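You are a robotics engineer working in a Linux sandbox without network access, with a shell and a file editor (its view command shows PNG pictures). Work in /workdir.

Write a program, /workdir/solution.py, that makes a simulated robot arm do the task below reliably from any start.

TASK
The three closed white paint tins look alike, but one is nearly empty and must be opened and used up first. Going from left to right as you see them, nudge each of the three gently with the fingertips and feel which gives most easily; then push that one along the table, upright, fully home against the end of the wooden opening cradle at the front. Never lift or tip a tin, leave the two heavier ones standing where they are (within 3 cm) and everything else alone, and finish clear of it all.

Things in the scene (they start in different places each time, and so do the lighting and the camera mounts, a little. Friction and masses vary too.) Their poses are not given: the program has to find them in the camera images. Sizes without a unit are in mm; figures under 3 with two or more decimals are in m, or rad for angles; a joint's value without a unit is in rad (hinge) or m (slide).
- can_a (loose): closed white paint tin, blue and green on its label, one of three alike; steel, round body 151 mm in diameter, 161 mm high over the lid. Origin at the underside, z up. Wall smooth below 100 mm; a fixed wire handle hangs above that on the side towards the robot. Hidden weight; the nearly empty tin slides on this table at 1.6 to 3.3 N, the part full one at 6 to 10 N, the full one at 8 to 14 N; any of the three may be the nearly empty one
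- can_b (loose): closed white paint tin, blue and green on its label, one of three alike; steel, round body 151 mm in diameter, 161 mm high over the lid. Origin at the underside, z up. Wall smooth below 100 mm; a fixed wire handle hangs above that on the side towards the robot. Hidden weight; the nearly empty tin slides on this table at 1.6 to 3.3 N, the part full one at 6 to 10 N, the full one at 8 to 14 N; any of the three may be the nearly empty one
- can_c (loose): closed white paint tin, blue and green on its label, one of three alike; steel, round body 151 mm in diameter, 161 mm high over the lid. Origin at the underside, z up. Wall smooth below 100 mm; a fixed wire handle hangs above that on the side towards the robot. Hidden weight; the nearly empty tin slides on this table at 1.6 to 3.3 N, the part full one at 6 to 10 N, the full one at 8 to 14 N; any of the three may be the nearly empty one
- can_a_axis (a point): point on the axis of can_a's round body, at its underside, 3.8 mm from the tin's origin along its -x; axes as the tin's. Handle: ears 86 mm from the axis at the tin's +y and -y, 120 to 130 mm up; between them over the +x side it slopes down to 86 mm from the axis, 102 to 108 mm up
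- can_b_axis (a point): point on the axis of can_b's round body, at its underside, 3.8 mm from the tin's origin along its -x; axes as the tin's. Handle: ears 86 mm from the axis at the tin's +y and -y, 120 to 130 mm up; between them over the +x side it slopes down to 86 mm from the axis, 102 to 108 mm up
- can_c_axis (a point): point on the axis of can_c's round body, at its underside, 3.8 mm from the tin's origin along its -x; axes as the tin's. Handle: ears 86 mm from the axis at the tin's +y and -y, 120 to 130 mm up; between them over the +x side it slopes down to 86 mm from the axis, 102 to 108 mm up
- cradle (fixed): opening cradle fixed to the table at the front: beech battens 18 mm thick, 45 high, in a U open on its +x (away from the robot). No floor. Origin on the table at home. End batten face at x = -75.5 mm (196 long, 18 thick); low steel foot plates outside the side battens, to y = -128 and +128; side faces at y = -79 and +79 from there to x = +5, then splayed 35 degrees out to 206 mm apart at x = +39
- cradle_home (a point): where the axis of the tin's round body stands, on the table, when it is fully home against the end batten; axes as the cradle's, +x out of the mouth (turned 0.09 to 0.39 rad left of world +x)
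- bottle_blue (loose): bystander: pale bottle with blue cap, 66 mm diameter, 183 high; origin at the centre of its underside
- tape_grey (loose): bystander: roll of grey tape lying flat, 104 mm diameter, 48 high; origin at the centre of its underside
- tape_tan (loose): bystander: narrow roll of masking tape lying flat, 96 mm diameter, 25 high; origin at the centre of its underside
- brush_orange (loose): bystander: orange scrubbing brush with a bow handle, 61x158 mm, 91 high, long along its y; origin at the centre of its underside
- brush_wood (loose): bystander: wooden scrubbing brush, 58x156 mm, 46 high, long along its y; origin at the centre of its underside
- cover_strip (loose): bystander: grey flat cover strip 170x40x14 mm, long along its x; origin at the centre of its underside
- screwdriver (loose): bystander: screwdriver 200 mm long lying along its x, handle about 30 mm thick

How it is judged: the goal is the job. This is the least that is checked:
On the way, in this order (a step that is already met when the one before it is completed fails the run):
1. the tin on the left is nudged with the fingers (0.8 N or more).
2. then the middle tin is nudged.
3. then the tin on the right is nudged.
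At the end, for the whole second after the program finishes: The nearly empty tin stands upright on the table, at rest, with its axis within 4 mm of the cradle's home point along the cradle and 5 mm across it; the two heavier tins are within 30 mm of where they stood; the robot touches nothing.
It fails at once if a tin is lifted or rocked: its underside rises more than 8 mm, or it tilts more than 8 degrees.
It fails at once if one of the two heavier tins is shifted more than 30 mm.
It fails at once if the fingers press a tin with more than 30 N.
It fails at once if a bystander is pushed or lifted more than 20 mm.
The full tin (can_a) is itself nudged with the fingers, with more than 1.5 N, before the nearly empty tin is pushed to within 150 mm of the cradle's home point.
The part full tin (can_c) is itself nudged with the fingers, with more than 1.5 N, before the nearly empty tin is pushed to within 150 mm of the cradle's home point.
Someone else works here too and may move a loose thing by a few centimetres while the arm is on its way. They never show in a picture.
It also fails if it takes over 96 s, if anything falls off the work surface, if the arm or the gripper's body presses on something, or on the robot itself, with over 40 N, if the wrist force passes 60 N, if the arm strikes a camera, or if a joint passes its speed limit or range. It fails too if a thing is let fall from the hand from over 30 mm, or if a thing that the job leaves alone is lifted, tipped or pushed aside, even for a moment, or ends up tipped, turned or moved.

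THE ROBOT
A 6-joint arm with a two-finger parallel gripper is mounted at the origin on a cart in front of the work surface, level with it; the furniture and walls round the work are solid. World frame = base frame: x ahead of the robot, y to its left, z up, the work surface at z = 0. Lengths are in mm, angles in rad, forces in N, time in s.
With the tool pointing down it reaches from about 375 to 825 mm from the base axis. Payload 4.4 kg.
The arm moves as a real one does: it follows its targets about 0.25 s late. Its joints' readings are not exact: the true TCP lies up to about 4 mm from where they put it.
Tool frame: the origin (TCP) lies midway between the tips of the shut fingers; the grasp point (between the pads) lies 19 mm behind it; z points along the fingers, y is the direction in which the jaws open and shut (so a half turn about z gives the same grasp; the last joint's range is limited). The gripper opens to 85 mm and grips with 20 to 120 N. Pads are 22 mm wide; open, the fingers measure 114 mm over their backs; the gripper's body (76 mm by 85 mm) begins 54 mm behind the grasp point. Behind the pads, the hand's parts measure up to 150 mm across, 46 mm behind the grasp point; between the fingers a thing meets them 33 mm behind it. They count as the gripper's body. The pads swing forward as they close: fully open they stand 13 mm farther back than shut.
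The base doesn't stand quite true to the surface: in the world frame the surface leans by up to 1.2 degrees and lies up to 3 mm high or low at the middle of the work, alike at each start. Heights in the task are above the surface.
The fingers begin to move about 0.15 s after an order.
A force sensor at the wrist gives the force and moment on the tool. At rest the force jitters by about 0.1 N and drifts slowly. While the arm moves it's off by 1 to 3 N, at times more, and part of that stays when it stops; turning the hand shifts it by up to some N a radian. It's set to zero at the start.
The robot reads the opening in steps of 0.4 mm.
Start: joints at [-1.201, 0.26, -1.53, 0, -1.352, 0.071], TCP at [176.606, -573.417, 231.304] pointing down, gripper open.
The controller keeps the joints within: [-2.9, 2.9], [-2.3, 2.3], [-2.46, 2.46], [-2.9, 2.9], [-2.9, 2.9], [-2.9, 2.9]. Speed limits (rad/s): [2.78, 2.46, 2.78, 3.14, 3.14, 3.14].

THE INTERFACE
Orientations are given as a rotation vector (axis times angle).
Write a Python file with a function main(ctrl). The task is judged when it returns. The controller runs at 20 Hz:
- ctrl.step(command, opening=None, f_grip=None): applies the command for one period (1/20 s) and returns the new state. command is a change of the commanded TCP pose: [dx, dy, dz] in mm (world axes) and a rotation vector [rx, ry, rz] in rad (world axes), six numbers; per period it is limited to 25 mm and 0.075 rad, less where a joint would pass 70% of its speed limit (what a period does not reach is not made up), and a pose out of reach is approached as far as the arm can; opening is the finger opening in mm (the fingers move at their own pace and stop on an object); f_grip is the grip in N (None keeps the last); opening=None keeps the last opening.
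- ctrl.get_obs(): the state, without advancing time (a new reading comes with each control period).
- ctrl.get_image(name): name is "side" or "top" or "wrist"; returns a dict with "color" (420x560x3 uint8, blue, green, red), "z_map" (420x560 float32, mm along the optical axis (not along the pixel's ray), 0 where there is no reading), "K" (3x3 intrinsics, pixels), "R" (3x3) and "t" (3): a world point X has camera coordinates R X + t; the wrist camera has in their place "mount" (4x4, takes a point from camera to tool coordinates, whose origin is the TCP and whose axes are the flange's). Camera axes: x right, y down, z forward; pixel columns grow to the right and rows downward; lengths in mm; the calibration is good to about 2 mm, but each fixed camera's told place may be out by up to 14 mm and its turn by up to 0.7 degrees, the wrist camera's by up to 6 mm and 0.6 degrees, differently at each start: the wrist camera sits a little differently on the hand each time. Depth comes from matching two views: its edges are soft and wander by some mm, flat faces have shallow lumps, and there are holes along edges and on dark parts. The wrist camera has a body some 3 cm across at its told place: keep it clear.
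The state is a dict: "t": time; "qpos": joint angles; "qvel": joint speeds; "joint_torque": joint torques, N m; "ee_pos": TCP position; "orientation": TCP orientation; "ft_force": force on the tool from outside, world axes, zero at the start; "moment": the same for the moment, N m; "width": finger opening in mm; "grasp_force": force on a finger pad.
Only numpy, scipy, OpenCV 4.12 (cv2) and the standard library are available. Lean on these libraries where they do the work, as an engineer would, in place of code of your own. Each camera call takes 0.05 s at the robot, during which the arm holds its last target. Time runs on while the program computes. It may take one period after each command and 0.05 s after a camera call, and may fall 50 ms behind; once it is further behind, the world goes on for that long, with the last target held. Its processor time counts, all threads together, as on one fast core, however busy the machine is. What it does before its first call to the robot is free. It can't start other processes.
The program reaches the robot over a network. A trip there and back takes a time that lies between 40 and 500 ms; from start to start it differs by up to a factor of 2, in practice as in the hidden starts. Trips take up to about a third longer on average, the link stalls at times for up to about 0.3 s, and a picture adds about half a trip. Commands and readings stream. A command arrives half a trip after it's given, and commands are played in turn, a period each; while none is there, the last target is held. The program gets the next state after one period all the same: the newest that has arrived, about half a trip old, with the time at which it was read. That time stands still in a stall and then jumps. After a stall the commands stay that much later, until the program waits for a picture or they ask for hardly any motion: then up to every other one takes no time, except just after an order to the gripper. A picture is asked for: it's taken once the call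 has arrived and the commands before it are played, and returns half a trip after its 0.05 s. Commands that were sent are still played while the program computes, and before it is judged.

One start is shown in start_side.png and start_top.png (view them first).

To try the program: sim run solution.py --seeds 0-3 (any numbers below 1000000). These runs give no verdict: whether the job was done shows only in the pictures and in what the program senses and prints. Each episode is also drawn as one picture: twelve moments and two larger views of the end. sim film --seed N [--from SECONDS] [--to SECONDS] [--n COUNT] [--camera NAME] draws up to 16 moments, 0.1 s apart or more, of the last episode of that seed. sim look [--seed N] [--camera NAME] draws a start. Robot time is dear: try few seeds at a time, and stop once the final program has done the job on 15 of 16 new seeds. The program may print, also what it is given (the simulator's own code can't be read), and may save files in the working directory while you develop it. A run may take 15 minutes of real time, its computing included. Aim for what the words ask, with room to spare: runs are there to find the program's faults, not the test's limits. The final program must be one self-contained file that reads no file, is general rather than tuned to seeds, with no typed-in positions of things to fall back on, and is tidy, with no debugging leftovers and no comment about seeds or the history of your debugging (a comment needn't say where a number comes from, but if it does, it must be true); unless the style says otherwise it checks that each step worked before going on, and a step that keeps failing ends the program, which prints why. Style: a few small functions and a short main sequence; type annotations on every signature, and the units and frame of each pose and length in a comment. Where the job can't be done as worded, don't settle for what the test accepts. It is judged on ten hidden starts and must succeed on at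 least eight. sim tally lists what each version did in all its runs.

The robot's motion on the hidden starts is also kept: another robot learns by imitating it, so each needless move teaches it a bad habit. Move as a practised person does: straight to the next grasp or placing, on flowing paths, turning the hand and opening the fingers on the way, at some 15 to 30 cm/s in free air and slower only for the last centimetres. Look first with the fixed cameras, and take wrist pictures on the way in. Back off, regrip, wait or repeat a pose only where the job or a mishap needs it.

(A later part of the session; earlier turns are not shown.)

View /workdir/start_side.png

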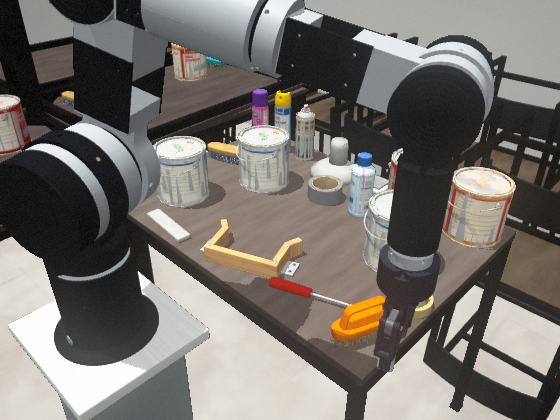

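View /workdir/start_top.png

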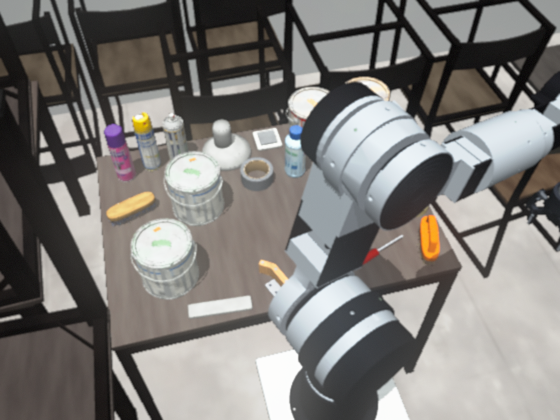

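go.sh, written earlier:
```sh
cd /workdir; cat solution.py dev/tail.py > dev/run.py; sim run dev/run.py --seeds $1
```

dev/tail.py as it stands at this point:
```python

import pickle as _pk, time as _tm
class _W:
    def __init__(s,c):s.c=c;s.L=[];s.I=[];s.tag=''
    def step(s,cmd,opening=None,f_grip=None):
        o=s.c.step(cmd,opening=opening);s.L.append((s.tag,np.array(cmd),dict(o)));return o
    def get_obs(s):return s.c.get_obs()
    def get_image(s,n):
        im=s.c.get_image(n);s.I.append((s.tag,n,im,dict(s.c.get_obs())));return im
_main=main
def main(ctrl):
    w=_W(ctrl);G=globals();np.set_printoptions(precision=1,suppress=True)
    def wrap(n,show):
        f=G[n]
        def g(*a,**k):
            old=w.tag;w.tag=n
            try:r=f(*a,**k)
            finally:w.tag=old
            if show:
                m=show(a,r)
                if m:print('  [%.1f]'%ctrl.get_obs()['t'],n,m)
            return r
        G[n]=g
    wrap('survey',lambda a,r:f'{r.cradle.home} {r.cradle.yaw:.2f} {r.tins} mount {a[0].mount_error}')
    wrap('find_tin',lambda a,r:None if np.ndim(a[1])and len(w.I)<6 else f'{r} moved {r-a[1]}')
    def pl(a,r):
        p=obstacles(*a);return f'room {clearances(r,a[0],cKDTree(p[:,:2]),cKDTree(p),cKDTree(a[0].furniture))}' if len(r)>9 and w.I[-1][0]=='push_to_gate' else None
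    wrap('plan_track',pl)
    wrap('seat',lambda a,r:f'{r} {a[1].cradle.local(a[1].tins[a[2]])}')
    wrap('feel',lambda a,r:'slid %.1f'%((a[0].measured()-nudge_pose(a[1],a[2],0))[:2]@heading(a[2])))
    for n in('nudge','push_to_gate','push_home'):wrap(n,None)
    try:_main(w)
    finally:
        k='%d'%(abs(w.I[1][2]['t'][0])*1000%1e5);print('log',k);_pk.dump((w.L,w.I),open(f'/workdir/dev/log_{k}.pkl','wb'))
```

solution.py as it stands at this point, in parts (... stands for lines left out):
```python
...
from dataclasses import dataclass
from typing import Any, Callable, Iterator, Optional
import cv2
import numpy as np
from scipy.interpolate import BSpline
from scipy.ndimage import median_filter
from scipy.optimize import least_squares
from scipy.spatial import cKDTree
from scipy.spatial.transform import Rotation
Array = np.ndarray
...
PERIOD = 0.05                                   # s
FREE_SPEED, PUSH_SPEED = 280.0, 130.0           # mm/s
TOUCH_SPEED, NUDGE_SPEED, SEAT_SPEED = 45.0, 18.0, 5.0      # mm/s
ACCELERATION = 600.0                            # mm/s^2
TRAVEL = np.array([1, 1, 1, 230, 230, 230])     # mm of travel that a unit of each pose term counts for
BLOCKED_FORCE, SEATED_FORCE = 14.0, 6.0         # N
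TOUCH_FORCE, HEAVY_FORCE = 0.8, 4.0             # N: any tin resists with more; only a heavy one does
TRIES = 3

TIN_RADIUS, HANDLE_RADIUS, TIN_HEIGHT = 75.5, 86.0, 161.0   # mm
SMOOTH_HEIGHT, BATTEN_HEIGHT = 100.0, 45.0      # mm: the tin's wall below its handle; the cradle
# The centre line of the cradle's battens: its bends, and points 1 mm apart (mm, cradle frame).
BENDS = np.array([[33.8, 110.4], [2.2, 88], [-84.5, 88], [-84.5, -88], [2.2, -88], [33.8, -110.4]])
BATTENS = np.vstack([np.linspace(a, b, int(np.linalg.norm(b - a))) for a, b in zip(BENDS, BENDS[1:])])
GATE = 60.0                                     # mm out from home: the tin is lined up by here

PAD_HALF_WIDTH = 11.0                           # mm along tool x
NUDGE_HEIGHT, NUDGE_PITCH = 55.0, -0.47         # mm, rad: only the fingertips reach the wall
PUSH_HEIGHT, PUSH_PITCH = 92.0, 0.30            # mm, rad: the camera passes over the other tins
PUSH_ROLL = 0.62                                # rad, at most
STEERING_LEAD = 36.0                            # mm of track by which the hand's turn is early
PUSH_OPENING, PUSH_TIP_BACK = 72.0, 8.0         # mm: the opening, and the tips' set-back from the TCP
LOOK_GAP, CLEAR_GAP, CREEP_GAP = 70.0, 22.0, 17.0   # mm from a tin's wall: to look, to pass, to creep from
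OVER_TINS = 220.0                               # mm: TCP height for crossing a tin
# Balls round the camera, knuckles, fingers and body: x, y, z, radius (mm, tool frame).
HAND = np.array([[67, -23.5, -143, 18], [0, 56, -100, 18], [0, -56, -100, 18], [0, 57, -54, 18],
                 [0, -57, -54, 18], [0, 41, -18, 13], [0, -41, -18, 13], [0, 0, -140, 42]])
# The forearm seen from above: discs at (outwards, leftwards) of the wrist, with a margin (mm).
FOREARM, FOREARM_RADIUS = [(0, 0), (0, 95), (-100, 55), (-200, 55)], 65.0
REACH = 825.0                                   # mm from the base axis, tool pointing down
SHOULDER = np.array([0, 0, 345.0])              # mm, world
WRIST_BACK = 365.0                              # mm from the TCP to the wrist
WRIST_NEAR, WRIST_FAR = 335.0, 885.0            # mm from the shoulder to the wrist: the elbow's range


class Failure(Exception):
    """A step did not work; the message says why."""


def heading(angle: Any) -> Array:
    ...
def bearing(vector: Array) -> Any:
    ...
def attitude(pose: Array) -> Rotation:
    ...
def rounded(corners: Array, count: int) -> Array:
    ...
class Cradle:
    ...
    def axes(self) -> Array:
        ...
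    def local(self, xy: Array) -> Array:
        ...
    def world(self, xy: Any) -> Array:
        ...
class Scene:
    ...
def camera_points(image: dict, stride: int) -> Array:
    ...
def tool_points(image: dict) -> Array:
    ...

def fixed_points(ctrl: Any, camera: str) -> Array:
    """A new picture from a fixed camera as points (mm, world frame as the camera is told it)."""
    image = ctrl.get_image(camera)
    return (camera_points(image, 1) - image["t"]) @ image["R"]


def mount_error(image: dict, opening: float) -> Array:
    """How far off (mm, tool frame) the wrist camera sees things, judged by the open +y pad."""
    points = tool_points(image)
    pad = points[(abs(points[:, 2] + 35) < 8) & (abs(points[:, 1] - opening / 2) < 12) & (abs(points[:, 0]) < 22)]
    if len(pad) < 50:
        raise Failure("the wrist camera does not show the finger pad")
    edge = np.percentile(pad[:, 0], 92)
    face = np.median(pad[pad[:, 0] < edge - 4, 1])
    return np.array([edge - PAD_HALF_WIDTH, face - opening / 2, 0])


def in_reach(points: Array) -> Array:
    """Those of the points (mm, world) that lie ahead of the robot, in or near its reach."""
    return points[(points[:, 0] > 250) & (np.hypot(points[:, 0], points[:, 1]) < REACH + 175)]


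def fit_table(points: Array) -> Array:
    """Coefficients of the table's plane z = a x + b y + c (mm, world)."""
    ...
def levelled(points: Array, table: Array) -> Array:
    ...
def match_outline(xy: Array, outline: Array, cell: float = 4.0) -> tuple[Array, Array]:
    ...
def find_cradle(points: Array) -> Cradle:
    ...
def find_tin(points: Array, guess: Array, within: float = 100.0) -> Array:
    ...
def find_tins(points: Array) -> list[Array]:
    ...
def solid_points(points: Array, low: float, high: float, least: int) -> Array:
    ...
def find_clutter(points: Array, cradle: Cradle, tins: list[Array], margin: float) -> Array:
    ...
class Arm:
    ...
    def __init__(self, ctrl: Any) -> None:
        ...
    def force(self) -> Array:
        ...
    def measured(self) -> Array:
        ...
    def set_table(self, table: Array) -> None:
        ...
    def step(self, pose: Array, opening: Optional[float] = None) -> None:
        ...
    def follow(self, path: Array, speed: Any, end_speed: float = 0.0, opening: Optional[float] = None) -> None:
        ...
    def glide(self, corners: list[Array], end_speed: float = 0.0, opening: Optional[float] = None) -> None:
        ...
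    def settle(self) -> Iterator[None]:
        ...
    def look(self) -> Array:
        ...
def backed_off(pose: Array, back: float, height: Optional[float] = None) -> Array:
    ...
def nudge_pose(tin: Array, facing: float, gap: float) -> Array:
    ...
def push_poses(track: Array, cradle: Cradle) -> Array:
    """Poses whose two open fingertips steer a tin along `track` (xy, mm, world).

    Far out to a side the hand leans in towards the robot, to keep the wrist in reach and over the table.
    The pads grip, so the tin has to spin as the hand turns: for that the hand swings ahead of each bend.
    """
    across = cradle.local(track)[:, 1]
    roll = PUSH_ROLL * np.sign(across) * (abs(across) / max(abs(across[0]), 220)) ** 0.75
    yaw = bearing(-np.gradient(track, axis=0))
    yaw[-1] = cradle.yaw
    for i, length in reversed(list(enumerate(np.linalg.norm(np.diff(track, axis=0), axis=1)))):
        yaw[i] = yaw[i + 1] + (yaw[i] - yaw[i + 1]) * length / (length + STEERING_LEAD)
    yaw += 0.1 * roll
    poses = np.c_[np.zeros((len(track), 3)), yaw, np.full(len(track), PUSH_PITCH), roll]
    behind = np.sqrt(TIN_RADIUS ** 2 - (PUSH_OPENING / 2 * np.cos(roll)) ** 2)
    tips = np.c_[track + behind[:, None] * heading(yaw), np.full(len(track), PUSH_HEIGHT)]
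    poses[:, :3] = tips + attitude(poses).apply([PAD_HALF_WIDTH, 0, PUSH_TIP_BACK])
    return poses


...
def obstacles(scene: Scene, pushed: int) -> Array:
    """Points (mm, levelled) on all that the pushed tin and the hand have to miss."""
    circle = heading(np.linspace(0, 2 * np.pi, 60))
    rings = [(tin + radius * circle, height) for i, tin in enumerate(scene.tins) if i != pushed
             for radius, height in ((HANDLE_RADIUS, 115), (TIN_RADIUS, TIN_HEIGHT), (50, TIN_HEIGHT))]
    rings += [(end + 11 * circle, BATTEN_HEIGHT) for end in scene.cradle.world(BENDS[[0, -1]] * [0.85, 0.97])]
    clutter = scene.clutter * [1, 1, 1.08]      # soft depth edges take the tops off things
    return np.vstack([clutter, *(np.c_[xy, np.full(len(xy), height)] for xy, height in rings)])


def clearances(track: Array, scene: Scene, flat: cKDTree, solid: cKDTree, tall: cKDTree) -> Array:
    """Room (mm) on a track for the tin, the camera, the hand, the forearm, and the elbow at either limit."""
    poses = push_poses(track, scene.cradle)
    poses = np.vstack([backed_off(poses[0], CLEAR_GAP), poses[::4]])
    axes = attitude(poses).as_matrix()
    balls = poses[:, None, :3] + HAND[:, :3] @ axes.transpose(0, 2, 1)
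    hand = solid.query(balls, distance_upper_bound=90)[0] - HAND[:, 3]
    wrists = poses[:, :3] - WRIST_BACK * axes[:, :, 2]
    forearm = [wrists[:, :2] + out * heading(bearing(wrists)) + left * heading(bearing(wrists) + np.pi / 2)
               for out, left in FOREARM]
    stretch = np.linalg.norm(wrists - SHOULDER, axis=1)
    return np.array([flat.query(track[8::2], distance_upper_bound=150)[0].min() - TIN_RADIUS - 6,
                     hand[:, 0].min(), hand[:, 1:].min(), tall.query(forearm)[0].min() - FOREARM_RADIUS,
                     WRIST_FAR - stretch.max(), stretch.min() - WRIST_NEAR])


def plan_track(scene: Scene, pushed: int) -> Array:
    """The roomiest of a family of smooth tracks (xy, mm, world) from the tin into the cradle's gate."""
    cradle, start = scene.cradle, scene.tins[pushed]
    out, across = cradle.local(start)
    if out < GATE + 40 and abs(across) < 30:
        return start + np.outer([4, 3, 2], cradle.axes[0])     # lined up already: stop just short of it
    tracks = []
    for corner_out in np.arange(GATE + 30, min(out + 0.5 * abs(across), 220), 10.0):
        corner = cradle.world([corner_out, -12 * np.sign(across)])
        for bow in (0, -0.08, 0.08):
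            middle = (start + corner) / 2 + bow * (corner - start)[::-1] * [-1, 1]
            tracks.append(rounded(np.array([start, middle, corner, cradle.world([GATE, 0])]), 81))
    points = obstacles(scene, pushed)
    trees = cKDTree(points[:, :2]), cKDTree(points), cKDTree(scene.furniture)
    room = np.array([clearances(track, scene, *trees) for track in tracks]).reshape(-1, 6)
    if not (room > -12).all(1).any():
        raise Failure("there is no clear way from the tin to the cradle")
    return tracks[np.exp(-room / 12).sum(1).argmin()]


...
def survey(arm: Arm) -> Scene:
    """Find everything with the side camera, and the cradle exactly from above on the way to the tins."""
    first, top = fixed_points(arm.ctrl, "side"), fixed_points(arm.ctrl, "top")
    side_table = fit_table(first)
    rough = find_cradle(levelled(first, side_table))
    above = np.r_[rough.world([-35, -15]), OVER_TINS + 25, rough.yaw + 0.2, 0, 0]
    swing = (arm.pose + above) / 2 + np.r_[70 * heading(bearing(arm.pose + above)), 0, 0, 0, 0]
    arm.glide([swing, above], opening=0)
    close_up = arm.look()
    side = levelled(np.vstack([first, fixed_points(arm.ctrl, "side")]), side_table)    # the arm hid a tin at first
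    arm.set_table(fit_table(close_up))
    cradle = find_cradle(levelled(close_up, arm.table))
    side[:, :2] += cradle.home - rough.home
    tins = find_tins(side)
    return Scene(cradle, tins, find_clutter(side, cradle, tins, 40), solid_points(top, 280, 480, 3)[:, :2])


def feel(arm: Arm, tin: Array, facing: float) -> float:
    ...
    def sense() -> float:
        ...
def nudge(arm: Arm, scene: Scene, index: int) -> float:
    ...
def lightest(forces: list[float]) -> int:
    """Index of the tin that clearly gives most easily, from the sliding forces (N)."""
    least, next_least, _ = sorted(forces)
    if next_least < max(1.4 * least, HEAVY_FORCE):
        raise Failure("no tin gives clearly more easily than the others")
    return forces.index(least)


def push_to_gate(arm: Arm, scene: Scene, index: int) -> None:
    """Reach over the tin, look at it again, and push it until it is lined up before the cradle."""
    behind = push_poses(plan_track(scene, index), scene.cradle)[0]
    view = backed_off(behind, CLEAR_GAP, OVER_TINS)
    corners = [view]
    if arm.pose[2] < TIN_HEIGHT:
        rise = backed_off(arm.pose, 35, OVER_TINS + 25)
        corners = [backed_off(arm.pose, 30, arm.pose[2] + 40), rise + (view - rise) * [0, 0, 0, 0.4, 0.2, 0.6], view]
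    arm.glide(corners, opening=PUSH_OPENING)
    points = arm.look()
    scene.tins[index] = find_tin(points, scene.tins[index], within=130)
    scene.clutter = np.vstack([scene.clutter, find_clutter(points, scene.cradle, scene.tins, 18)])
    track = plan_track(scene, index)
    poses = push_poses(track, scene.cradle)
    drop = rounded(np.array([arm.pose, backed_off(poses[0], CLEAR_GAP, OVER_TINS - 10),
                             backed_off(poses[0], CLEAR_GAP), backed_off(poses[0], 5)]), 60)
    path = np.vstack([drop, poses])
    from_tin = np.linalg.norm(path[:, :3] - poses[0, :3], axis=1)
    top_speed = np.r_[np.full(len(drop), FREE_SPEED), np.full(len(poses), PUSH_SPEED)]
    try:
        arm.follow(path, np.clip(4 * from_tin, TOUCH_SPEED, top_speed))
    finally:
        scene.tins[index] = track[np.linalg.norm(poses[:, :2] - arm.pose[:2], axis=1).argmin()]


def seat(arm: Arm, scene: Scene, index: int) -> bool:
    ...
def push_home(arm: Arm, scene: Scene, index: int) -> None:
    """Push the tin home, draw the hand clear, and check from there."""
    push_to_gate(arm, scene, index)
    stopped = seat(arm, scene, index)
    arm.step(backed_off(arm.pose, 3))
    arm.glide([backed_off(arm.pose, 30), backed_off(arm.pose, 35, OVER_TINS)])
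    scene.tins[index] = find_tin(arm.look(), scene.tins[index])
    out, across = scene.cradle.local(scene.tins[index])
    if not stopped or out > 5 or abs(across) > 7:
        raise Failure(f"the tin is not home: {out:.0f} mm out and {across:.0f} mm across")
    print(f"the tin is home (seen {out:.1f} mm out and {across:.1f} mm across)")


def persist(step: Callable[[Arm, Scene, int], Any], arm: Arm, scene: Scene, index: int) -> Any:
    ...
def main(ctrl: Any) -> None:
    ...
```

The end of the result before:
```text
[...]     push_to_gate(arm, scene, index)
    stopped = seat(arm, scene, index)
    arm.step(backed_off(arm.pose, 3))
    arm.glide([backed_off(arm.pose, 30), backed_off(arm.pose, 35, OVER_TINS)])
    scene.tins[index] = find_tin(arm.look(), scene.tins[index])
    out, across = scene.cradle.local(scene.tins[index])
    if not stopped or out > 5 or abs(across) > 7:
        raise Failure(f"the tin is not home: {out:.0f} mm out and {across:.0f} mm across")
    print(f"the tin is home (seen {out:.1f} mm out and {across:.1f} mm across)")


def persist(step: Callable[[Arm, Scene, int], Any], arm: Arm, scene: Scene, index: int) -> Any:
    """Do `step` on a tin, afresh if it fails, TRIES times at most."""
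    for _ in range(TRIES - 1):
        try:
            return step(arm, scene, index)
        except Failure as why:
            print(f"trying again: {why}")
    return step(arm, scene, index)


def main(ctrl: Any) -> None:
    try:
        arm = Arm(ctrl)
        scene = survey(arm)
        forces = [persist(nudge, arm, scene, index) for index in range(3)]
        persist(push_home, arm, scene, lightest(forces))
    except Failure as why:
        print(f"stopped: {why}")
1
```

```bash
cd /workdir; python3 - <<'E'
s=open('solution.py').read()
def rep(a,b):
    global s
    assert a in s,a
    s=s.replace(a,b)
rep("335.0, 885.0","358.0, 885.0")
rep("PUSH_ROLL = 0.62                                # rad, at most","PUSH_ROLL, FULL_ROLL_AT = 0.62, 220.0           # rad, reached this many mm off the cradle's axis")
rep("max(abs(across[0]), 220)","max(abs(across[0]), FULL_ROLL_AT)")
rep("    yaw += 0.1 * roll\n","    yaw += 0.1 * roll       # a little round towards the robot, too\n")
rep("""    rings += [(end + 11 * circle, BATTEN_HEIGHT) for end in scene.cradle.world(BENDS[[0, -1]] * [0.85, 0.97])]""","""    rings += [(horn + 11 * circle, BATTEN_HEIGHT) for horn in scene.cradle.world(HORNS)]""")
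rep("GATE = 60.0 ","HORNS = np.array([[28.7, 107], [28.7, -107]])   # the ends of the mouth, each 11 mm round (mm, cradle frame)\nGATE = 60.0 ")
rep("TIN_RADIUS - 6,","TIN_RADIUS - TIN_PLAY,")
rep("STEERING_LEAD =","TIN_PLAY = 6.0                                  # mm that the pushed tin may stray from its track\nSTEERING_LEAD =")
rep("""    tracks = []
    for corner_out""","""    tracks = []     # each bows a little on its way to a corner just past the cradle's axis (mm, cradle frame)
    for corner_out""")
rep("tracks[np.exp(-room / 12).sum(1).argmin()]","tracks[np.exp(-room / 12).sum(1).argmin()]      # the tightest places count most")
rep("""    above = np.r_[rough.world([-35, -15]), OVER_TINS + 25, rough.yaw + 0.2, 0, 0]
""","""    above = np.r_[rough.world([-35, -15]), OVER_TINS + 25, rough.yaw + 0.2, 0, 0]   # camera over the mouth
""")
rep("""    side = levelled(np.vstack([first, fixed_points(arm.ctrl, "side")]), side_table)    # the arm hid a tin at first
""","""    second = fixed_points(arm.ctrl, "side")     # shows what the parked arm hid
    side = levelled(np.vstack([first, second]), side_table)
""")
rep("    side[:, :2] += cradle.home - rough.home\n","    side[:, :2] += cradle.home - rough.home     # takes out the side camera's offset\n")
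a=s.index('def push_to_gate');b=s.index("    track = plan_track(scene, index)\n    poses")
s=s[:a]+'''def reach_over(arm: Arm, scene: Scene, index: int) -> None:
    """Cross to above the tin's far side, opening the fingers, and see how things stand by now."""
    behind = push_poses(plan_track(scene, index), scene.cradle)[0]
    view = backed_off(behind, CLEAR_GAP, OVER_TINS)
    corners = []
    if arm.pose[2] < TIN_HEIGHT:
        rise = backed_off(arm.pose, 35, OVER_TINS + 25)
        part_turn = (view - rise) * [0, 0, 0, 0.4, 0.2, 0.6]
        corners = [backed_off(arm.pose, 30, arm.pose[2] + 40), rise + part_turn]
    arm.glide([*corners, view], opening=PUSH_OPENING)
    points = arm.look()
    scene.tins[index] = find_tin(points, scene.tins[index], within=130)
    scene.clutter = np.vstack([scene.clutter, find_clutter(points, scene.cradle, scene.tins, 18)])


def push_to_gate(arm: Arm, scene: Scene, index: int) -> None:
    """Come down behind the tin and, in the same movement, push it until it is lined up with the cradle."""
'''+s[b:]
rep("    push_to_gate(arm, scene, index)\n    stopped","    reach_over(arm, scene, index)\n    push_to_gate(arm, scene, index)\n    stopped")
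rep("    arm.step(backed_off(arm.pose, 3))\n","    arm.step(backed_off(arm.pose, 3))       # takes the load off at once\n")
open('solution.py','w').write(s)
s=open('dev/tail.py').read()
s=s.replace("w.I[-1][0]=='push_to_gate'","w.I[-1][0]=='reach_over'").replace("'nudge','push_to_gate'","'nudge','reach_over','push_to_gate'")
open('dev/tail.py','w').write(s)
E
awk 'length>115' solution.py; sh dev/go.sh 6,9,11,12
```

```text
seed 6: ran (36.63 s, 0.12 s of it while the program computed)
  peaks (forces smoothed over 0.04 s; joint_speed as a share of its limit): {'wrist_N': 46.39, 'joint_speed': 0.49}
  printed:
      [4.4] survey [417.6  -6.1] 0.15 [array([449.3, 320.3]), array([697.6, 230.6]), array([ 632.5, -303.5])] mount [-0.9  2.3  0. ]
      [7.2] find_tin [446.  313.2] moved [-3.4 -7.1]
      [9.6] feel slid 11.2
    tin 1 from the left gives at 2.5 N
      [11.9] find_tin [690.2 226.3] moved [-7.4 -4.3]
      [14.4] feel slid 10.4
    tin 2 from the left gives at 7.1 N
      [17.9] find_tin [ 629.5 -305.6] moved [-3.  -2.1]
      [20.3] feel slid 9.5
    tin 3 from the left gives at 9.3 N
      [25.5] find_tin [435.2 322.4] moved [-7.1 -1.3]
      [25.5] plan_track room [ 14.7  14.8  18.4  79.5 173.2  45.9]
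    trying again: something is in the hand's way
      [27.8] plan_track room [ 15.8  15.7  19.2  85.3 167.7  25.2]
      [29.5] find_tin [459.6 269.2] moved [-5.5 -3.3]
      [29.5] plan_track room [ 11.1  15.5  16.9 108.  149.   22.5]
    trying again: something is in the hand's way
      [31.7] plan_track room [  3.7  14.5  30.6  90.1 177.5  20.5]
      [33.5] find_tin [479.3 221.4] moved [-3.4 -4.3]
      [33.5] plan_track room [  0.8  14.7  31.9  92.7 177.6  12.7]
    stopped: something is in the hand's way
    log 65715
seed 9: ran (37.39 s, 0.2 s of it while the program computed)
  peaks (forces smoothed over 0.04 s; joint_speed as a share of its limit): {'wrist_N': 10.29, 'joint_speed': 0.51}; upsets: ['can_b was moved 22 mm at 6.7 s']
  printed:
      [4.4] survey [422.8  -6. ] 0.30 [array([457.7, 319.2]), array([690.3, 248. ]), array([ 612.7, -291.2])] mount [-0.9  2.6  0. ]
      [7.1] find_tin [454.9 311.8] moved [-2.8 -7.4]
      [9.4] feel slid 8.1
    tin 1 from the left gives at 7.1 N
      [11.5] find_tin [664.3 224.8] moved [-26.1 -23.3]
      [13.8] feel slid 10.2
    tin 2 from the left gives at 1.6 N
      [17.3] find_tin [ 602.9 -295.7] moved [-9.8 -4.5]
      [19.6] feel slid 8.5
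    tin 3 from the left gives at 8.9 N
      [24.1] find_tin [669. 239.] moved [-0.7  5.6]
      [24.1] plan_track room [ 18.9   inf  27.5  47.9 101.9 305.1]
      [29.8] find_tin [484.8  11.4] moved [ 4.7 -0.3]
      [34.4] seat True [-3.4 -0.1]
      [36.0] find_tin [421.6  -4.9] moved [2.  2.2]
    the tin is home (seen -0.8 mm out and 1.4 mm across)
    log 71426
seed 11: ran (40.8 s, 0.26 s of it while the program computed)
  peaks (forces smoothed over 0.04 s; joint_speed as a share of its limit): {'wrist_N': 11.34, 'joint_speed': 0.46}
  printed:
      [4.7] survey [403.3 -17. ] 0.36 [array([428.9, 311.3]), array([692.8, 222.1]), array([ 624.5, -284.1])] mount [-5.4  1.8  0. ]
      [7.4] find_tin [430.6 309.6] moved [ 1.8 -1.7]
      [9.9] feel slid 9.4
    tin 1 from the left gives at 1.8 N
      [12.2] find_tin [690.  216.2] moved [-2.7 -5.9]
      [14.6] feel slid 7.6
    tin 2 from the left gives at 9.0 N
      [18.1] find_tin [ 616.9 -287.5] moved [-7.6 -3.4]
      [20.4] feel slid 6.9
    tin 3 from the left gives at 10.6 N
      [25.6] find_tin [424.9 319.3] moved [-2.4  0.9]
      [25.6] plan_track room [ 19.   18.7  34.5  62.9 217.5  62.2]
      [32.9] find_tin [461.7  -2. ] moved [ 2.2 -6.1]
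      [37.6] seat True [-4.1 -0. ]
      [39.4] find_tin [402.9 -17.5] moved [3.4 1. ]
    the tin is home (seen -0.6 mm out and -0.3 mm across)
    log 65482
seed 12: ran (37.63 s, 0.21 s of it while the program computed)
  peaks (forces smoothed over 0.04 s; joint_speed as a share of its limit): {'wrist_N': 11.3, 'joint_speed': 0.49}
  printed:
      [4.4] survey [405.  -31.5] 0.23 [array([432.2, 342.4]), array([672.4, 220.2]), array([ 643.3, -279.8])] mount [0.4 0.4 0. ]
      [7.2] find_tin [436.6 333.3] moved [ 4.3 -9.1]
      [9.6] feel slid 8.2
    tin 1 from the left gives at 6.5 N
      [11.8] find_tin [671.7 211.8] moved [-0.7 -8.4]
      [14.3] feel slid 10.5
    tin 2 from the left gives at 2.1 N
      [17.6] find_tin [ 637.7 -285.9] moved [-5.6 -6.1]
      [19.9] feel slid 7.8
    tin 3 from the left gives at 9.2 N
      [24.0] find_tin [675.  226.6] moved [-2.1  5.8]
      [24.1] plan_track room [ 19.    inf  29.5  77.1  56.5 287. ]
      [30.3] find_tin [466.1 -22.4] moved [ 2.6 -4.4]
      [34.5] seat True [-1.3 -0.1]
      [36.3] find_tin [406.3 -30. ] moved [2.6 1.8]
    the tin is home (seen 1.7 mm out and 1.1 mm across)
    log 71908
seed 6 drawn, picture: /workdir/pics/film_24_6.png
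seed 9 drawn, picture: /workdir/pics/film_24_9.png
seed 11 drawn, picture: /workdir/pics/film_24_11.png
seed 12 drawn, picture: /workdir/pics/film_24_12.png
4 run
```

```bash
cd /workdir; sim film --seed 6 --from 26.6 --to 28.1 --n 6 --camera side; cp pics/$(ls -t pics|head -1) dev/f1.png;sim film --seed 6 --from 26.6 --to 28.1 --n 6 --camera wrist; cp pics/$(ls -t pics|head -1) dev/f2.png; cat > dev/p8.py <<'E'
import sys;sys.path[:0]=['.','dev']
import pickle,numpy as np
from scipy.spatial.transform import Rotation as Ro
np.set_printoptions(precision=2,suppress=True,linewidth=250)
L,I=pickle.load(open('dev/log_65715.pkl','rb'))
for tag,c,o in L:
    if 26.7<o['t']<28.3 or 31.1<o['t']<32:
        R=Ro.from_rotvec(o['orientation']);print(tag[:6],round(o['t'],2),o['ee_pos'].round(),o['ft_force'].round(1),R.inv().apply(o['ft_force']).round(1),R.inv().apply(o['moment']),o['qpos'],o['width'],round(o['grasp_force'],1))
E
python3 dev/p8.py
```

View /workdir/dev/f1.png

View /workdir/dev/f2.png

```text
picture: /workdir/pics/part_3_6.png
picture: /workdir/pics/part_4_6.png
push_t 26.74 [385. 406.  98.] [-0.3 -2.6 -0.4] [-2.1 -1.6 -0. ] [0.46 0.1  0.11] [ 1.21  0.06 -2.33 -1.05 -0.7  -0.06] 72.182 0.0
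push_t 26.78 [385. 405.  94.] [-0.5 -2.1  0.2] [-1.7 -1.2 -0.6] [0.45 0.11 0.1 ] [ 1.2   0.06 -2.34 -1.06 -0.7  -0.05] 72.182 0.0
push_t 26.84 [386. 403.  90.] [-1.2 -3.   0.3] [-2.3 -2.  -1.2] [0.45 0.1  0.1 ] [ 1.2   0.07 -2.34 -1.07 -0.69 -0.03] 72.182 0.0
push_t 26.89 [388. 402.  88.] [ 0.  -2.9 -0.5] [-2.4 -1.6  0.3] [0.44 0.1  0.11] [ 1.19  0.07 -2.34 -1.08 -0.68 -0.03] 72.182 0.0
push_t 26.94 [389. 401.  87.] [-0.3 -3.  -0.7] [-2.4 -2.   0.2] [0.44 0.09 0.12] [ 1.19  0.07 -2.35 -1.09 -0.68 -0.02] 72.182 0.0
push_t 26.98 [391. 399.  86.] [-0.6 -2.7 -0.2] [-2.1 -1.8 -0.4] [0.43 0.1  0.11] [ 1.18  0.07 -2.35 -1.09 -0.67 -0.02] 72.182 0.0
push_t 27.04 [392. 397.  84.] [-0.5 -2.5  0.3] [-2.1 -1.3 -0.7] [0.43 0.09 0.11] [ 1.18  0.07 -2.35 -1.1  -0.67 -0.01] 72.182 0.0
push_t 27.09 [394. 395.  83.] [-0.4 -2.6 -0.1] [-2.1 -1.5 -0.4] [0.42 0.09 0.1 ] [ 1.17  0.07 -2.36 -1.1  -0.66 -0.01] 72.182 0.0
push_t 27.14 [395. 392.  82.] [-0.  -2.3 -0.2] [-2.  -1.2  0. ] [0.44 0.09 0.1 ] [ 1.16  0.07 -2.36 -1.11 -0.66 -0.01] 72.182 0.0
push_t 27.19 [396. 390.  81.] [-2.3 -0.7  1.5] [-0.1 -1.  -2.7] [0.16 0.51 0.01] [ 1.16  0.07 -2.36 -1.11 -0.66 -0.01] 72.182 1.3
push_t 27.24 [397. 388.  81.] [-1.9 -1.5  1.9] [-1.  -0.9 -2.7] [0.17 0.36 0.03] [ 1.15  0.07 -2.37 -1.11 -0.65 -0.02] 72.182 1.1
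push_t 27.29 [399. 387.  82.] [-0.7 -3.1  0.2] [-2.5 -1.8 -0.8] [0.43 0.1  0.11] [ 1.15  0.07 -2.37 -1.11 -0.65 -0.03] 72.182 0.1
push_t 27.34 [401. 386.  83.] [-0.7 -3.1  0.7] [-2.7 -1.5 -1.1] [0.41 0.13 0.1 ] [ 1.15  0.06 -2.37 -1.1  -0.65 -0.03] 72.182 0.1
push_t 27.38 [402. 385.  83.] [-1.6 -1.7 -0.4] [-0.8 -2.1 -0.8] [0.43 0.32 0.07] [ 1.14  0.06 -2.37 -1.1  -0.65 -0.04] 72.182 0.5
push_t 27.44 [403. 383.  83.] [-1.1 -1.5 -1. ] [-0.7 -2.   0. ] [0.49 0.36 0.05] [ 1.14  0.06 -2.37 -1.09 -0.65 -0.05] 72.182 0.6
push_t 27.48 [404. 381.  84.] [-1.1 -1.5 -0.7] [-0.7 -1.9 -0.2] [0.43 0.38 0.05] [ 1.13  0.06 -2.37 -1.09 -0.65 -0.06] 72.182 0.7
push_t 27.53 [406. 378.  83.] [-1.5 -0.4  0.9] [ 0.  -0.7 -1.6] [0.17 0.39 0.02] [ 1.12  0.05 -2.37 -1.08 -0.65 -0.07] 72.182 1.0
push_t 27.58 [407. 375.  83.] [-1.3 -0.6  1.5] [-0.3 -0.3 -2. ] [0.05 0.38 0.04] [ 1.12  0.05 -2.37 -1.07 -0.65 -0.08] 72.182 1.4
push_t 27.64 [410. 371.  82.] [-2.2  2.8 13.9] [ -0.1   7.5 -12.2] [-1.69  0.44 -0.  ] [ 1.11  0.05 -2.37 -1.06 -0.64 -0.1 ] 72.182 7.8
push_t 27.69 [412. 367.  82.] [-4.5  6.8 28.2] [  0.7  15.5 -24.9] [-3.76  0.52 -0.04] [ 1.1   0.05 -2.37 -1.05 -0.64 -0.12] 72.182 15.4
push_t 27.74 [414. 362.  82.] [-7.6  9.5 41.1] [  1.   21.4 -37.1] [-5.52  0.54 -0.06] [ 1.09  0.05 -2.37 -1.04 -0.64 -0.14] 72.182 22.1
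push_t 27.79 [417. 358.  82.] [-6.5  9.5 40.3] [  0.7  21.4 -36. ] [-5.32  0.53 -0.04] [ 1.08  0.04 -2.36 -1.02 -0.64 -0.16] 72.182 22.2
reach_ 27.84 [421. 353.  82.] [-6.5  8.7 36.5] [  1.   18.8 -33.1] [-4.72  0.51 -0.02] [ 1.07  0.04 -2.36 -1.01 -0.64 -0.18] 72.182 20.9
reach_ 27.89 [424. 349.  83.] [-6.3  7.4 35.4] [  0.   17.5 -32.3] [-4.54  0.49  0.02] [ 1.05  0.04 -2.36 -0.99 -0.64 -0.2 ] 72.182 21.1
reach_ 27.94 [427. 344.  83.] [-6.9  7.7 38.3] [ -0.3  18.4 -35.1] [-4.74  0.42  0.1 ] [ 1.04  0.04 -2.36 -0.98 -0.64 -0.23] 72.182 22.7
reach_ 27.99 [430. 340.  83.] [-6.4  6.3 41.5] [ -2.6  19.5 -37.6] [-5.05  0.21  0.14] [ 1.03  0.03 -2.35 -0.96 -0.64 -0.25] 72.182 24.2
reach_ 28.04 [432. 338.  83.] [-7.   5.7 39.8] [ -2.3  17.7 -36.7] [-4.66  0.17  0.07] [ 1.02  0.03 -2.35 -0.94 -0.64 -0.26] 72.182 23.5
reach_ 28.08 [432. 338.  84.] [-3.4  7.  24.4] [  1.4  12.9 -22.1] [-3.06  0.63 -0.  ] [ 1.02  0.03 -2.34 -0.93 -0.64 -0.27] 72.182 16.8
reach_ 28.14 [431. 337.  84.] [ 1.3  1.5 12.6] [-2.2  7.9 -9.7] [-1.69  0.11  0.08] [ 1.03  0.03 -2.34 -0.92 -0.65 -0.28] 72.182 8.0
reach_ 28.19 [430. 337.  85.] [ 2.3 -1.8  8.5] [-4.6  5.2 -5.7] [-1.05 -0.28  0.16] [ 1.03  0.03 -2.34 -0.91 -0.66 -0.28] 72.182 4.6
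reach_ 28.24 [428. 337.  85.] [ 1.4 -2.8  6. ] [-4.5  2.8 -4.2] [-0.65 -0.34  0.18] [ 1.03  0.03 -2.33 -0.9  -0.67 -0.29] 72.182 3.2
reach_ 28.29 [426. 337.  85.] [ 1.  -3.7  3.1] [-4.4  0.7 -2. ] [-0.11 -0.22  0.16] [ 1.04  0.03 -2.33 -0.89 -0.68 -0.29] 72.182 1.5
push_t 31.12 [424. 338.  81.] [-1.5 -0.8  1.1] [-0.4 -0.7 -1.8] [0.12 0.45 0.03] [ 1.05  0.01 -2.43 -1.14 -0.62 -0.04] 72.182 1.2
push_t 31.17 [424. 338.  81.] [-1.2 -1.7  0.1] [-1.2 -1.5 -0.9] [0.34 0.31 0.06] [ 1.04  0.01 -2.43 -1.14 -0.61 -0.04] 72.182 0.6
push_t 31.23 [426. 337.  82.] [-0.7 -2.9 -0.4] [-2.2 -1.9 -0.3] [0.44 0.09 0.11] [ 1.04  0.01 -2.43 -1.14 -0.61 -0.05] 72.182 0.0
push_t 31.27 [427. 336.  83.] [-1.5 -0.9 -0.9] [-0.1 -2.  -0.3] [0.5  0.47 0.04] [ 1.04  0.   -2.43 -1.14 -0.61 -0.06] 72.182 1.0
push_t 31.32 [427. 335.  83.] [-1.4 -1.1 -0.5] [-0.3 -1.7 -0.5] [0.45 0.38 0.05] [ 1.03  0.   -2.43 -1.13 -0.61 -0.07] 72.182 0.7
push_t 31.38 [428. 333.  83.] [-1.6 -1.3  0.1] [-0.6 -1.6 -1.1] [0.36 0.36 0.05] [ 1.03 -0.   -2.43 -1.12 -0.61 -0.08] 72.182 0.8
push_t 31.42 [429. 331.  83.] [-1.4 -1.   0.7] [-0.6 -1.  -1.5] [0.25 0.37 0.04] [ 1.02 -0.   -2.43 -1.11 -0.61 -0.09] 72.182 0.9
push_t 31.47 [430. 328.  83.] [-1.5 -1.1  1.2] [-0.8 -0.8 -1.9] [0.18 0.37 0.04] [ 1.02 -0.01 -2.43 -1.11 -0.61 -0.1 ] 72.182 1.0
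push_t 31.52 [431. 325.  83.] [-2.1 -0.9  3. ] [-0.8 -0.2 -3.7] [-0.17  0.38  0.04] [ 1.01 -0.01 -2.43 -1.1  -0.6  -0.12] 72.182 2.2
push_t 31.57 [433. 322.  82.] [-2.9  1.8 12.2] [ -0.4   5.5 -11.4] [-1.53  0.44  0.  ] [ 1.   -0.01 -2.43 -1.08 -0.6  -0.13] 72.182 7.1
push_t 31.62 [434. 318.  82.] [-5.2  7.4 30.8] [  0.8  16.4 -27.6] [-4.11  0.52 -0.04] [ 0.99 -0.01 -2.43 -1.07 -0.6  -0.16] 72.182 16.5
push_t 31.68 [436. 314.  82.] [-6.  10.7 41.3] [  1.3  22.8 -36.5] [-5.59  0.57 -0.06] [ 0.98 -0.02 -2.43 -1.06 -0.6  -0.18] 72.182 22.4
push_t 31.73 [438. 310.  82.] [-6.3  9.9 39.1] [  1.2  20.9 -35.1] [-5.19  0.53 -0.04] [ 0.97 -0.02 -2.43 -1.04 -0.6  -0.21] 72.182 21.8
reach_ 31.77 [441. 306.  82.] [-6.1  8.2 35.4] [  0.6  18.  -32.1] [-4.65  0.52 -0.02] [ 0.96 -0.02 -2.42 -1.02 -0.59 -0.24] 72.182 20.7
reach_ 31.82 [443. 302.  83.] [-5.9  8.6 35.1] [  0.9  17.9 -32. ] [-4.56  0.5  -0.01] [ 0.95 -0.02 -2.42 -1.   -0.59 -0.26] 72.182 20.8
reach_ 31.87 [446. 297.  83.] [-5.6  8.1 37.9] [ -0.4  19.  -34.2] [-4.74  0.45  0.04] [ 0.94 -0.03 -2.42 -0.98 -0.59 -0.29] 72.182 22.2
reach_ 31.93 [450. 291.  83.] [-6.7  8.5 40.8] [ -0.4  19.5 -37.5] [-5.07  0.27  0.13] [ 0.92 -0.03 -2.41 -0.96 -0.59 -0.33] 72.182 24.3
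reach_ 31.98 [452. 289.  83.] [-5.9  5.9 38.7] [ -2.4  17.6 -35.4] [-4.64  0.12  0.1 ] [ 0.91 -0.03 -2.41 -0.94 -0.59 -0.35] 72.182 23.1
```

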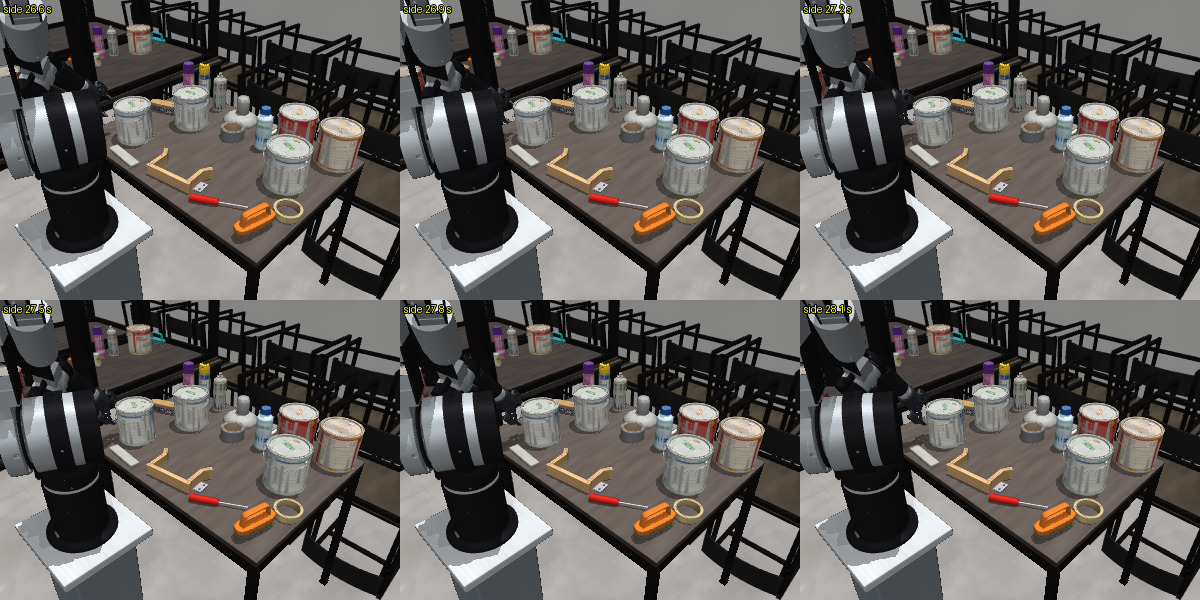

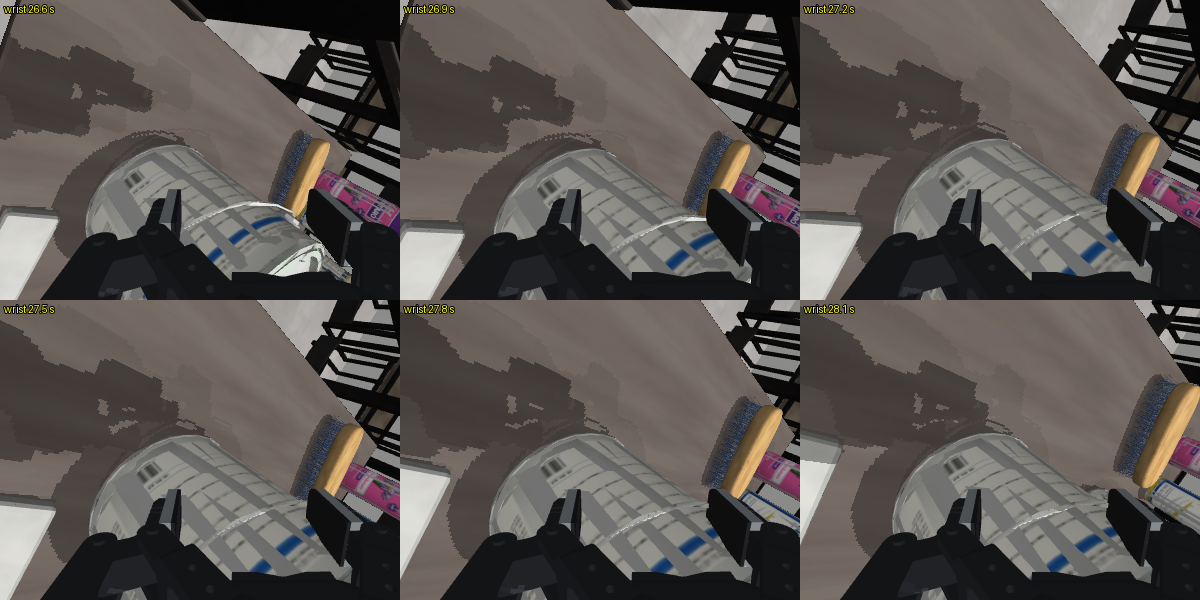

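```bash
cd /workdir; cat > dev/p9.py <<'E'
import sys;sys.path[:0]=['.','dev']
from solution import *
import pickle,glob
np.set_printoptions(precision=1,suppress=True,linewidth=200)
for f in sorted(glob.glob('dev/log_*.pkl')):
    L,I=pickle.load(open(f,'rb'));im=I[0][2];me=mount_error(im,85.27);W=[i for i in I if i[1]=='wrist'];r=[]
    for tag,n,m,o in W[1:5]:
        P=tool_points(m)-me;P=Rotation.from_rotvec(o['orientation']).apply(P[P[:,2]>8])+o['ee_pos'];T=fit_table(P)
        r.append(T@[540,100,1] if tag=='survey' else T@np.r_[o['ee_pos'][:2],1])
    P=camera_points(im,1)@im['mount'][:3,:3].T+im['mount'][:3,3]-me
    pad=P[(abs(P[:,1]-42.6)<1.5)&(abs(P[:,0])<9)&(P[:,2]>-40)&(P[:,2]<5)]
    # handle bearings from the side picture
    print(f,np.array(r),'tip',np.percentile(pad[:,2],[90,97]))
E
python3 dev/p9.py
```

```text
dev/log_55421.pkl [-7.7 -7.8 -8.1 -5.3] tip [-16.7 -14.1]
dev/log_56500.pkl [-5.3 -5.7 -5.1 -3. ] tip [-16.9 -15.1]
dev/log_62929.pkl [-4.9 -3.7 -3.8 -1.1] tip [-20.6 -18.3]
dev/log_65482.pkl [-6.9 -5.9 -5.6 -3.4] tip [-20.2 -16.5]
dev/log_65715.pkl [-0.2 -1.  -1.   1.2] tip [-22.5 -20.7]
dev/log_67976.pkl [-4.2 -4.4 -3.9 -2.4] tip [-19.5 -17.2]
dev/log_71388.pkl [-6.6 -4.5 -4.2 -1.9] tip [-20.4 -18.5]
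dev/log_71426.pkl [-0.5 -3.1 -3.  -0.2] tip [-20.4 -18.5]
dev/log_71908.pkl [-3.9 -3.  -2.1 -0.1] tip [-22.5 -19.7]
dev/log_79897.pkl [-1.8 -2.2 -1.7  0.4] tip [-21.  -19.4]
dev/log_81573.pkl [-4.7 -4.  -4.  -1.5] tip [-20.  -17.7]
dev/log_85011.pkl [-7.9 -8.5 -8.2 -5.8] tip [-16.3 -13. ]
dev/log_89130.pkl [-3.7 -4.3 -3.  -1.1] tip [-20.2 -18.8]
```

```bash
cd /workdir; python3 - <<'E'
s=open('solution.py').read()
def rep(a,b):
    global s
    assert a in s,a
    s=s.replace(a,b)
a=s.index('def mount_error');b=s.index('def in_reach')
s=s[:a]+'''def mount_error(image: dict, opening: float) -> Array:
    """How far off (mm, tool frame) the wrist camera sees things, judged by the +y pad at `opening` mm."""
    x, y, z = tool_points(image).T
    pad = (abs(z + 35) < 8) & (abs(y - opening / 2) < 12) & (abs(x) < 22)
    if pad.sum() < 50:
        raise Failure("the wrist camera does not show the finger pad")
    middle = np.percentile(x[pad], 92) - PAD_HALF_WIDTH
    face = np.median(y[pad & (x < middle + 7)])
    on_face = (abs(y - face) < 1.5) & (abs(x - middle) < 9) & (z > -40) & (z < 5)
    return np.array([middle, face - opening / 2, np.percentile(z[on_face], 90) - OPEN_PAD_END])


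'''+s[b:]
rep("NUDGE_HEIGHT, NUDGE_PITCH =","OPEN_PAD_END = -20.0                            # mm along tool z: the wide-open pad fades from the depth\nNUDGE_HEIGHT, NUDGE_PITCH =")
rep("92.0, 0.30            # mm, rad: the camera passes over the other tins","95.0, 0.30            # mm, rad: tips below the handle, camera above the other tins")
rep("70.0, 22.0, 17.0","70.0, 26.0, 17.0")
rep("""    tips = np.c_[track + behind[:, None] * heading(yaw), np.full(len(track), PUSH_HEIGHT)]
""","""    on_handle_side = abs(yaw[0]) > 1.15     # there the upper tip must not come down on the wire
    height = PUSH_HEIGHT - on_handle_side * PUSH_OPENING / 2 * abs(np.sin(roll))
    tips = np.c_[track + behind[:, None] * heading(yaw), height]
""")
rep("backed_off(poses[0], 5)]), 60)","backed_off(poses[0], 12)]), 60)")
rep("np.vstack([drop, poses])","np.vstack([drop, poses])")
open('solution.py','w').write(s)
E
python3 dev/p9.py | cut -c1-45; export OMP_NUM_THREADS=1; for k in 0 1 2; do python3 dev/dry.py 20 $k v | grep -v '^ *\[' > dev/o$k & done; wait; cat dev/o[012]
```

```text
dev/log_55421.pkl [-5.  -5.4 -5.6 -2.8] tip [
dev/log_56500.pkl [-2.8 -3.5 -2.8 -0.7] tip [
dev/log_62929.pkl [-5.5 -4.3 -4.3 -1.6] tip [
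dev/log_65482.pkl [-7.3 -6.2 -5.9 -3.7] tip [
dev/log_65715.pkl [-3.  -3.5 -3.5 -1.3] tip [
dev/log_67976.pkl [-3.8 -4.1 -3.6 -2.1] tip [
dev/log_71388.pkl [-7.2 -5.1 -4.7 -2.5] tip [
dev/log_71426.pkl [-1.2 -3.7 -3.6 -0.9] tip [
dev/log_71908.pkl [-7.5 -6.1 -5.2 -3.3] tip [
dev/log_79897.pkl [-2.7 -3.1 -2.5 -0.4] tip [
dev/log_81573.pkl [-4.9 -4.2 -4.2 -1.7] tip [
dev/log_85011.pkl [-4.3 -5.2 -5.  -2.6] tip [
dev/log_89130.pkl [-4.1 -4.6 -3.3 -1.4] tip [
hand cam post reach q6 q3 q5 speed | dur room planms
0 survey [147.5 242.7 369.  241.6 134.5  18.4  76.4  45.9   2.9   5.8  69. ] [148.6 259.8 383.2 241.7 142.5  20.8  76.5  47.5   3.   14.   76.9]
0 n0     [ 20.5 109.2 272.8 293.2  41.4  17.   57.7  28.1   4.    5.8  69. ] [ 49.4 135.  303.7 319.7  48.8  19.9  62.   32.8   4.2  14.   76.9]
0 n1     [ 34.6  42.4 259.7 304.   47.2  27.3  39.   35.3   3.4   5.8  69. ] [ 39.2  44.7 287.3 322.5  55.1  31.5  43.6  39.9   3.5  14.   76.9]
0 n2     [ 29.4  41.8 295.1 304.8  56.6  21.4  36.4  11.6   4.6   5.8  69. ] [ 30.7  42.4 317.3 323.3  61.8  24.2  37.   14.8   4.7  14.   76.9]
0 over   [-72.  -11.8   1.7 160.9  64.4  -0.7  33.1  37.2   9.7   5.8  69. ] [-67.4  -8.9  69.5 202.2  70.3  12.3  40.9  39.4  10.6  14.   76.9]
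hand cam post reach q6 q3 q5 speed | dur room planms
1 over   [-75.1   8.   20.8  22.5  65.6  31.4  43.9  37.4   7.3  -6.5  80.6] [-72.6  12.4  74.5  68.   70.4  33.8  46.6  39.6   7.9  12.2  84. ]
hand cam post reach q6 q3 q5 speed | dur room planms
2 over   [-58.8   2.1 340.3  96.5  61.3  29.8  41.9  14.2   6.9   8.2  72.5] [-57.   19.6 373.8 162.8  69.3  34.2  43.6  19.3   7.7  18.8  76.3]
Traceback (most recent call last):
  File "/workdir/dev/dry.py", line 57, in <module>
    if len(sys.argv)>3:print(np.array([r['push'] for r in R]))
                                       ~^^^^^^^^
KeyError: 'push'
Traceback (most recent call last):
  File "/workdir/dev/dry.py", line 57, in <module>
    if len(sys.argv)>3:print(np.array([r['push'] for r in R]))
                                       ~^^^^^^^^
KeyError: 'push'
Traceback (most recent call last):
  File "/workdir/dev/dry.py", line 57, in <module>
    if len(sys.argv)>3:print(np.array([r['push'] for r in R]))
                                       ~^^^^^^^^
KeyError: 'push'
```

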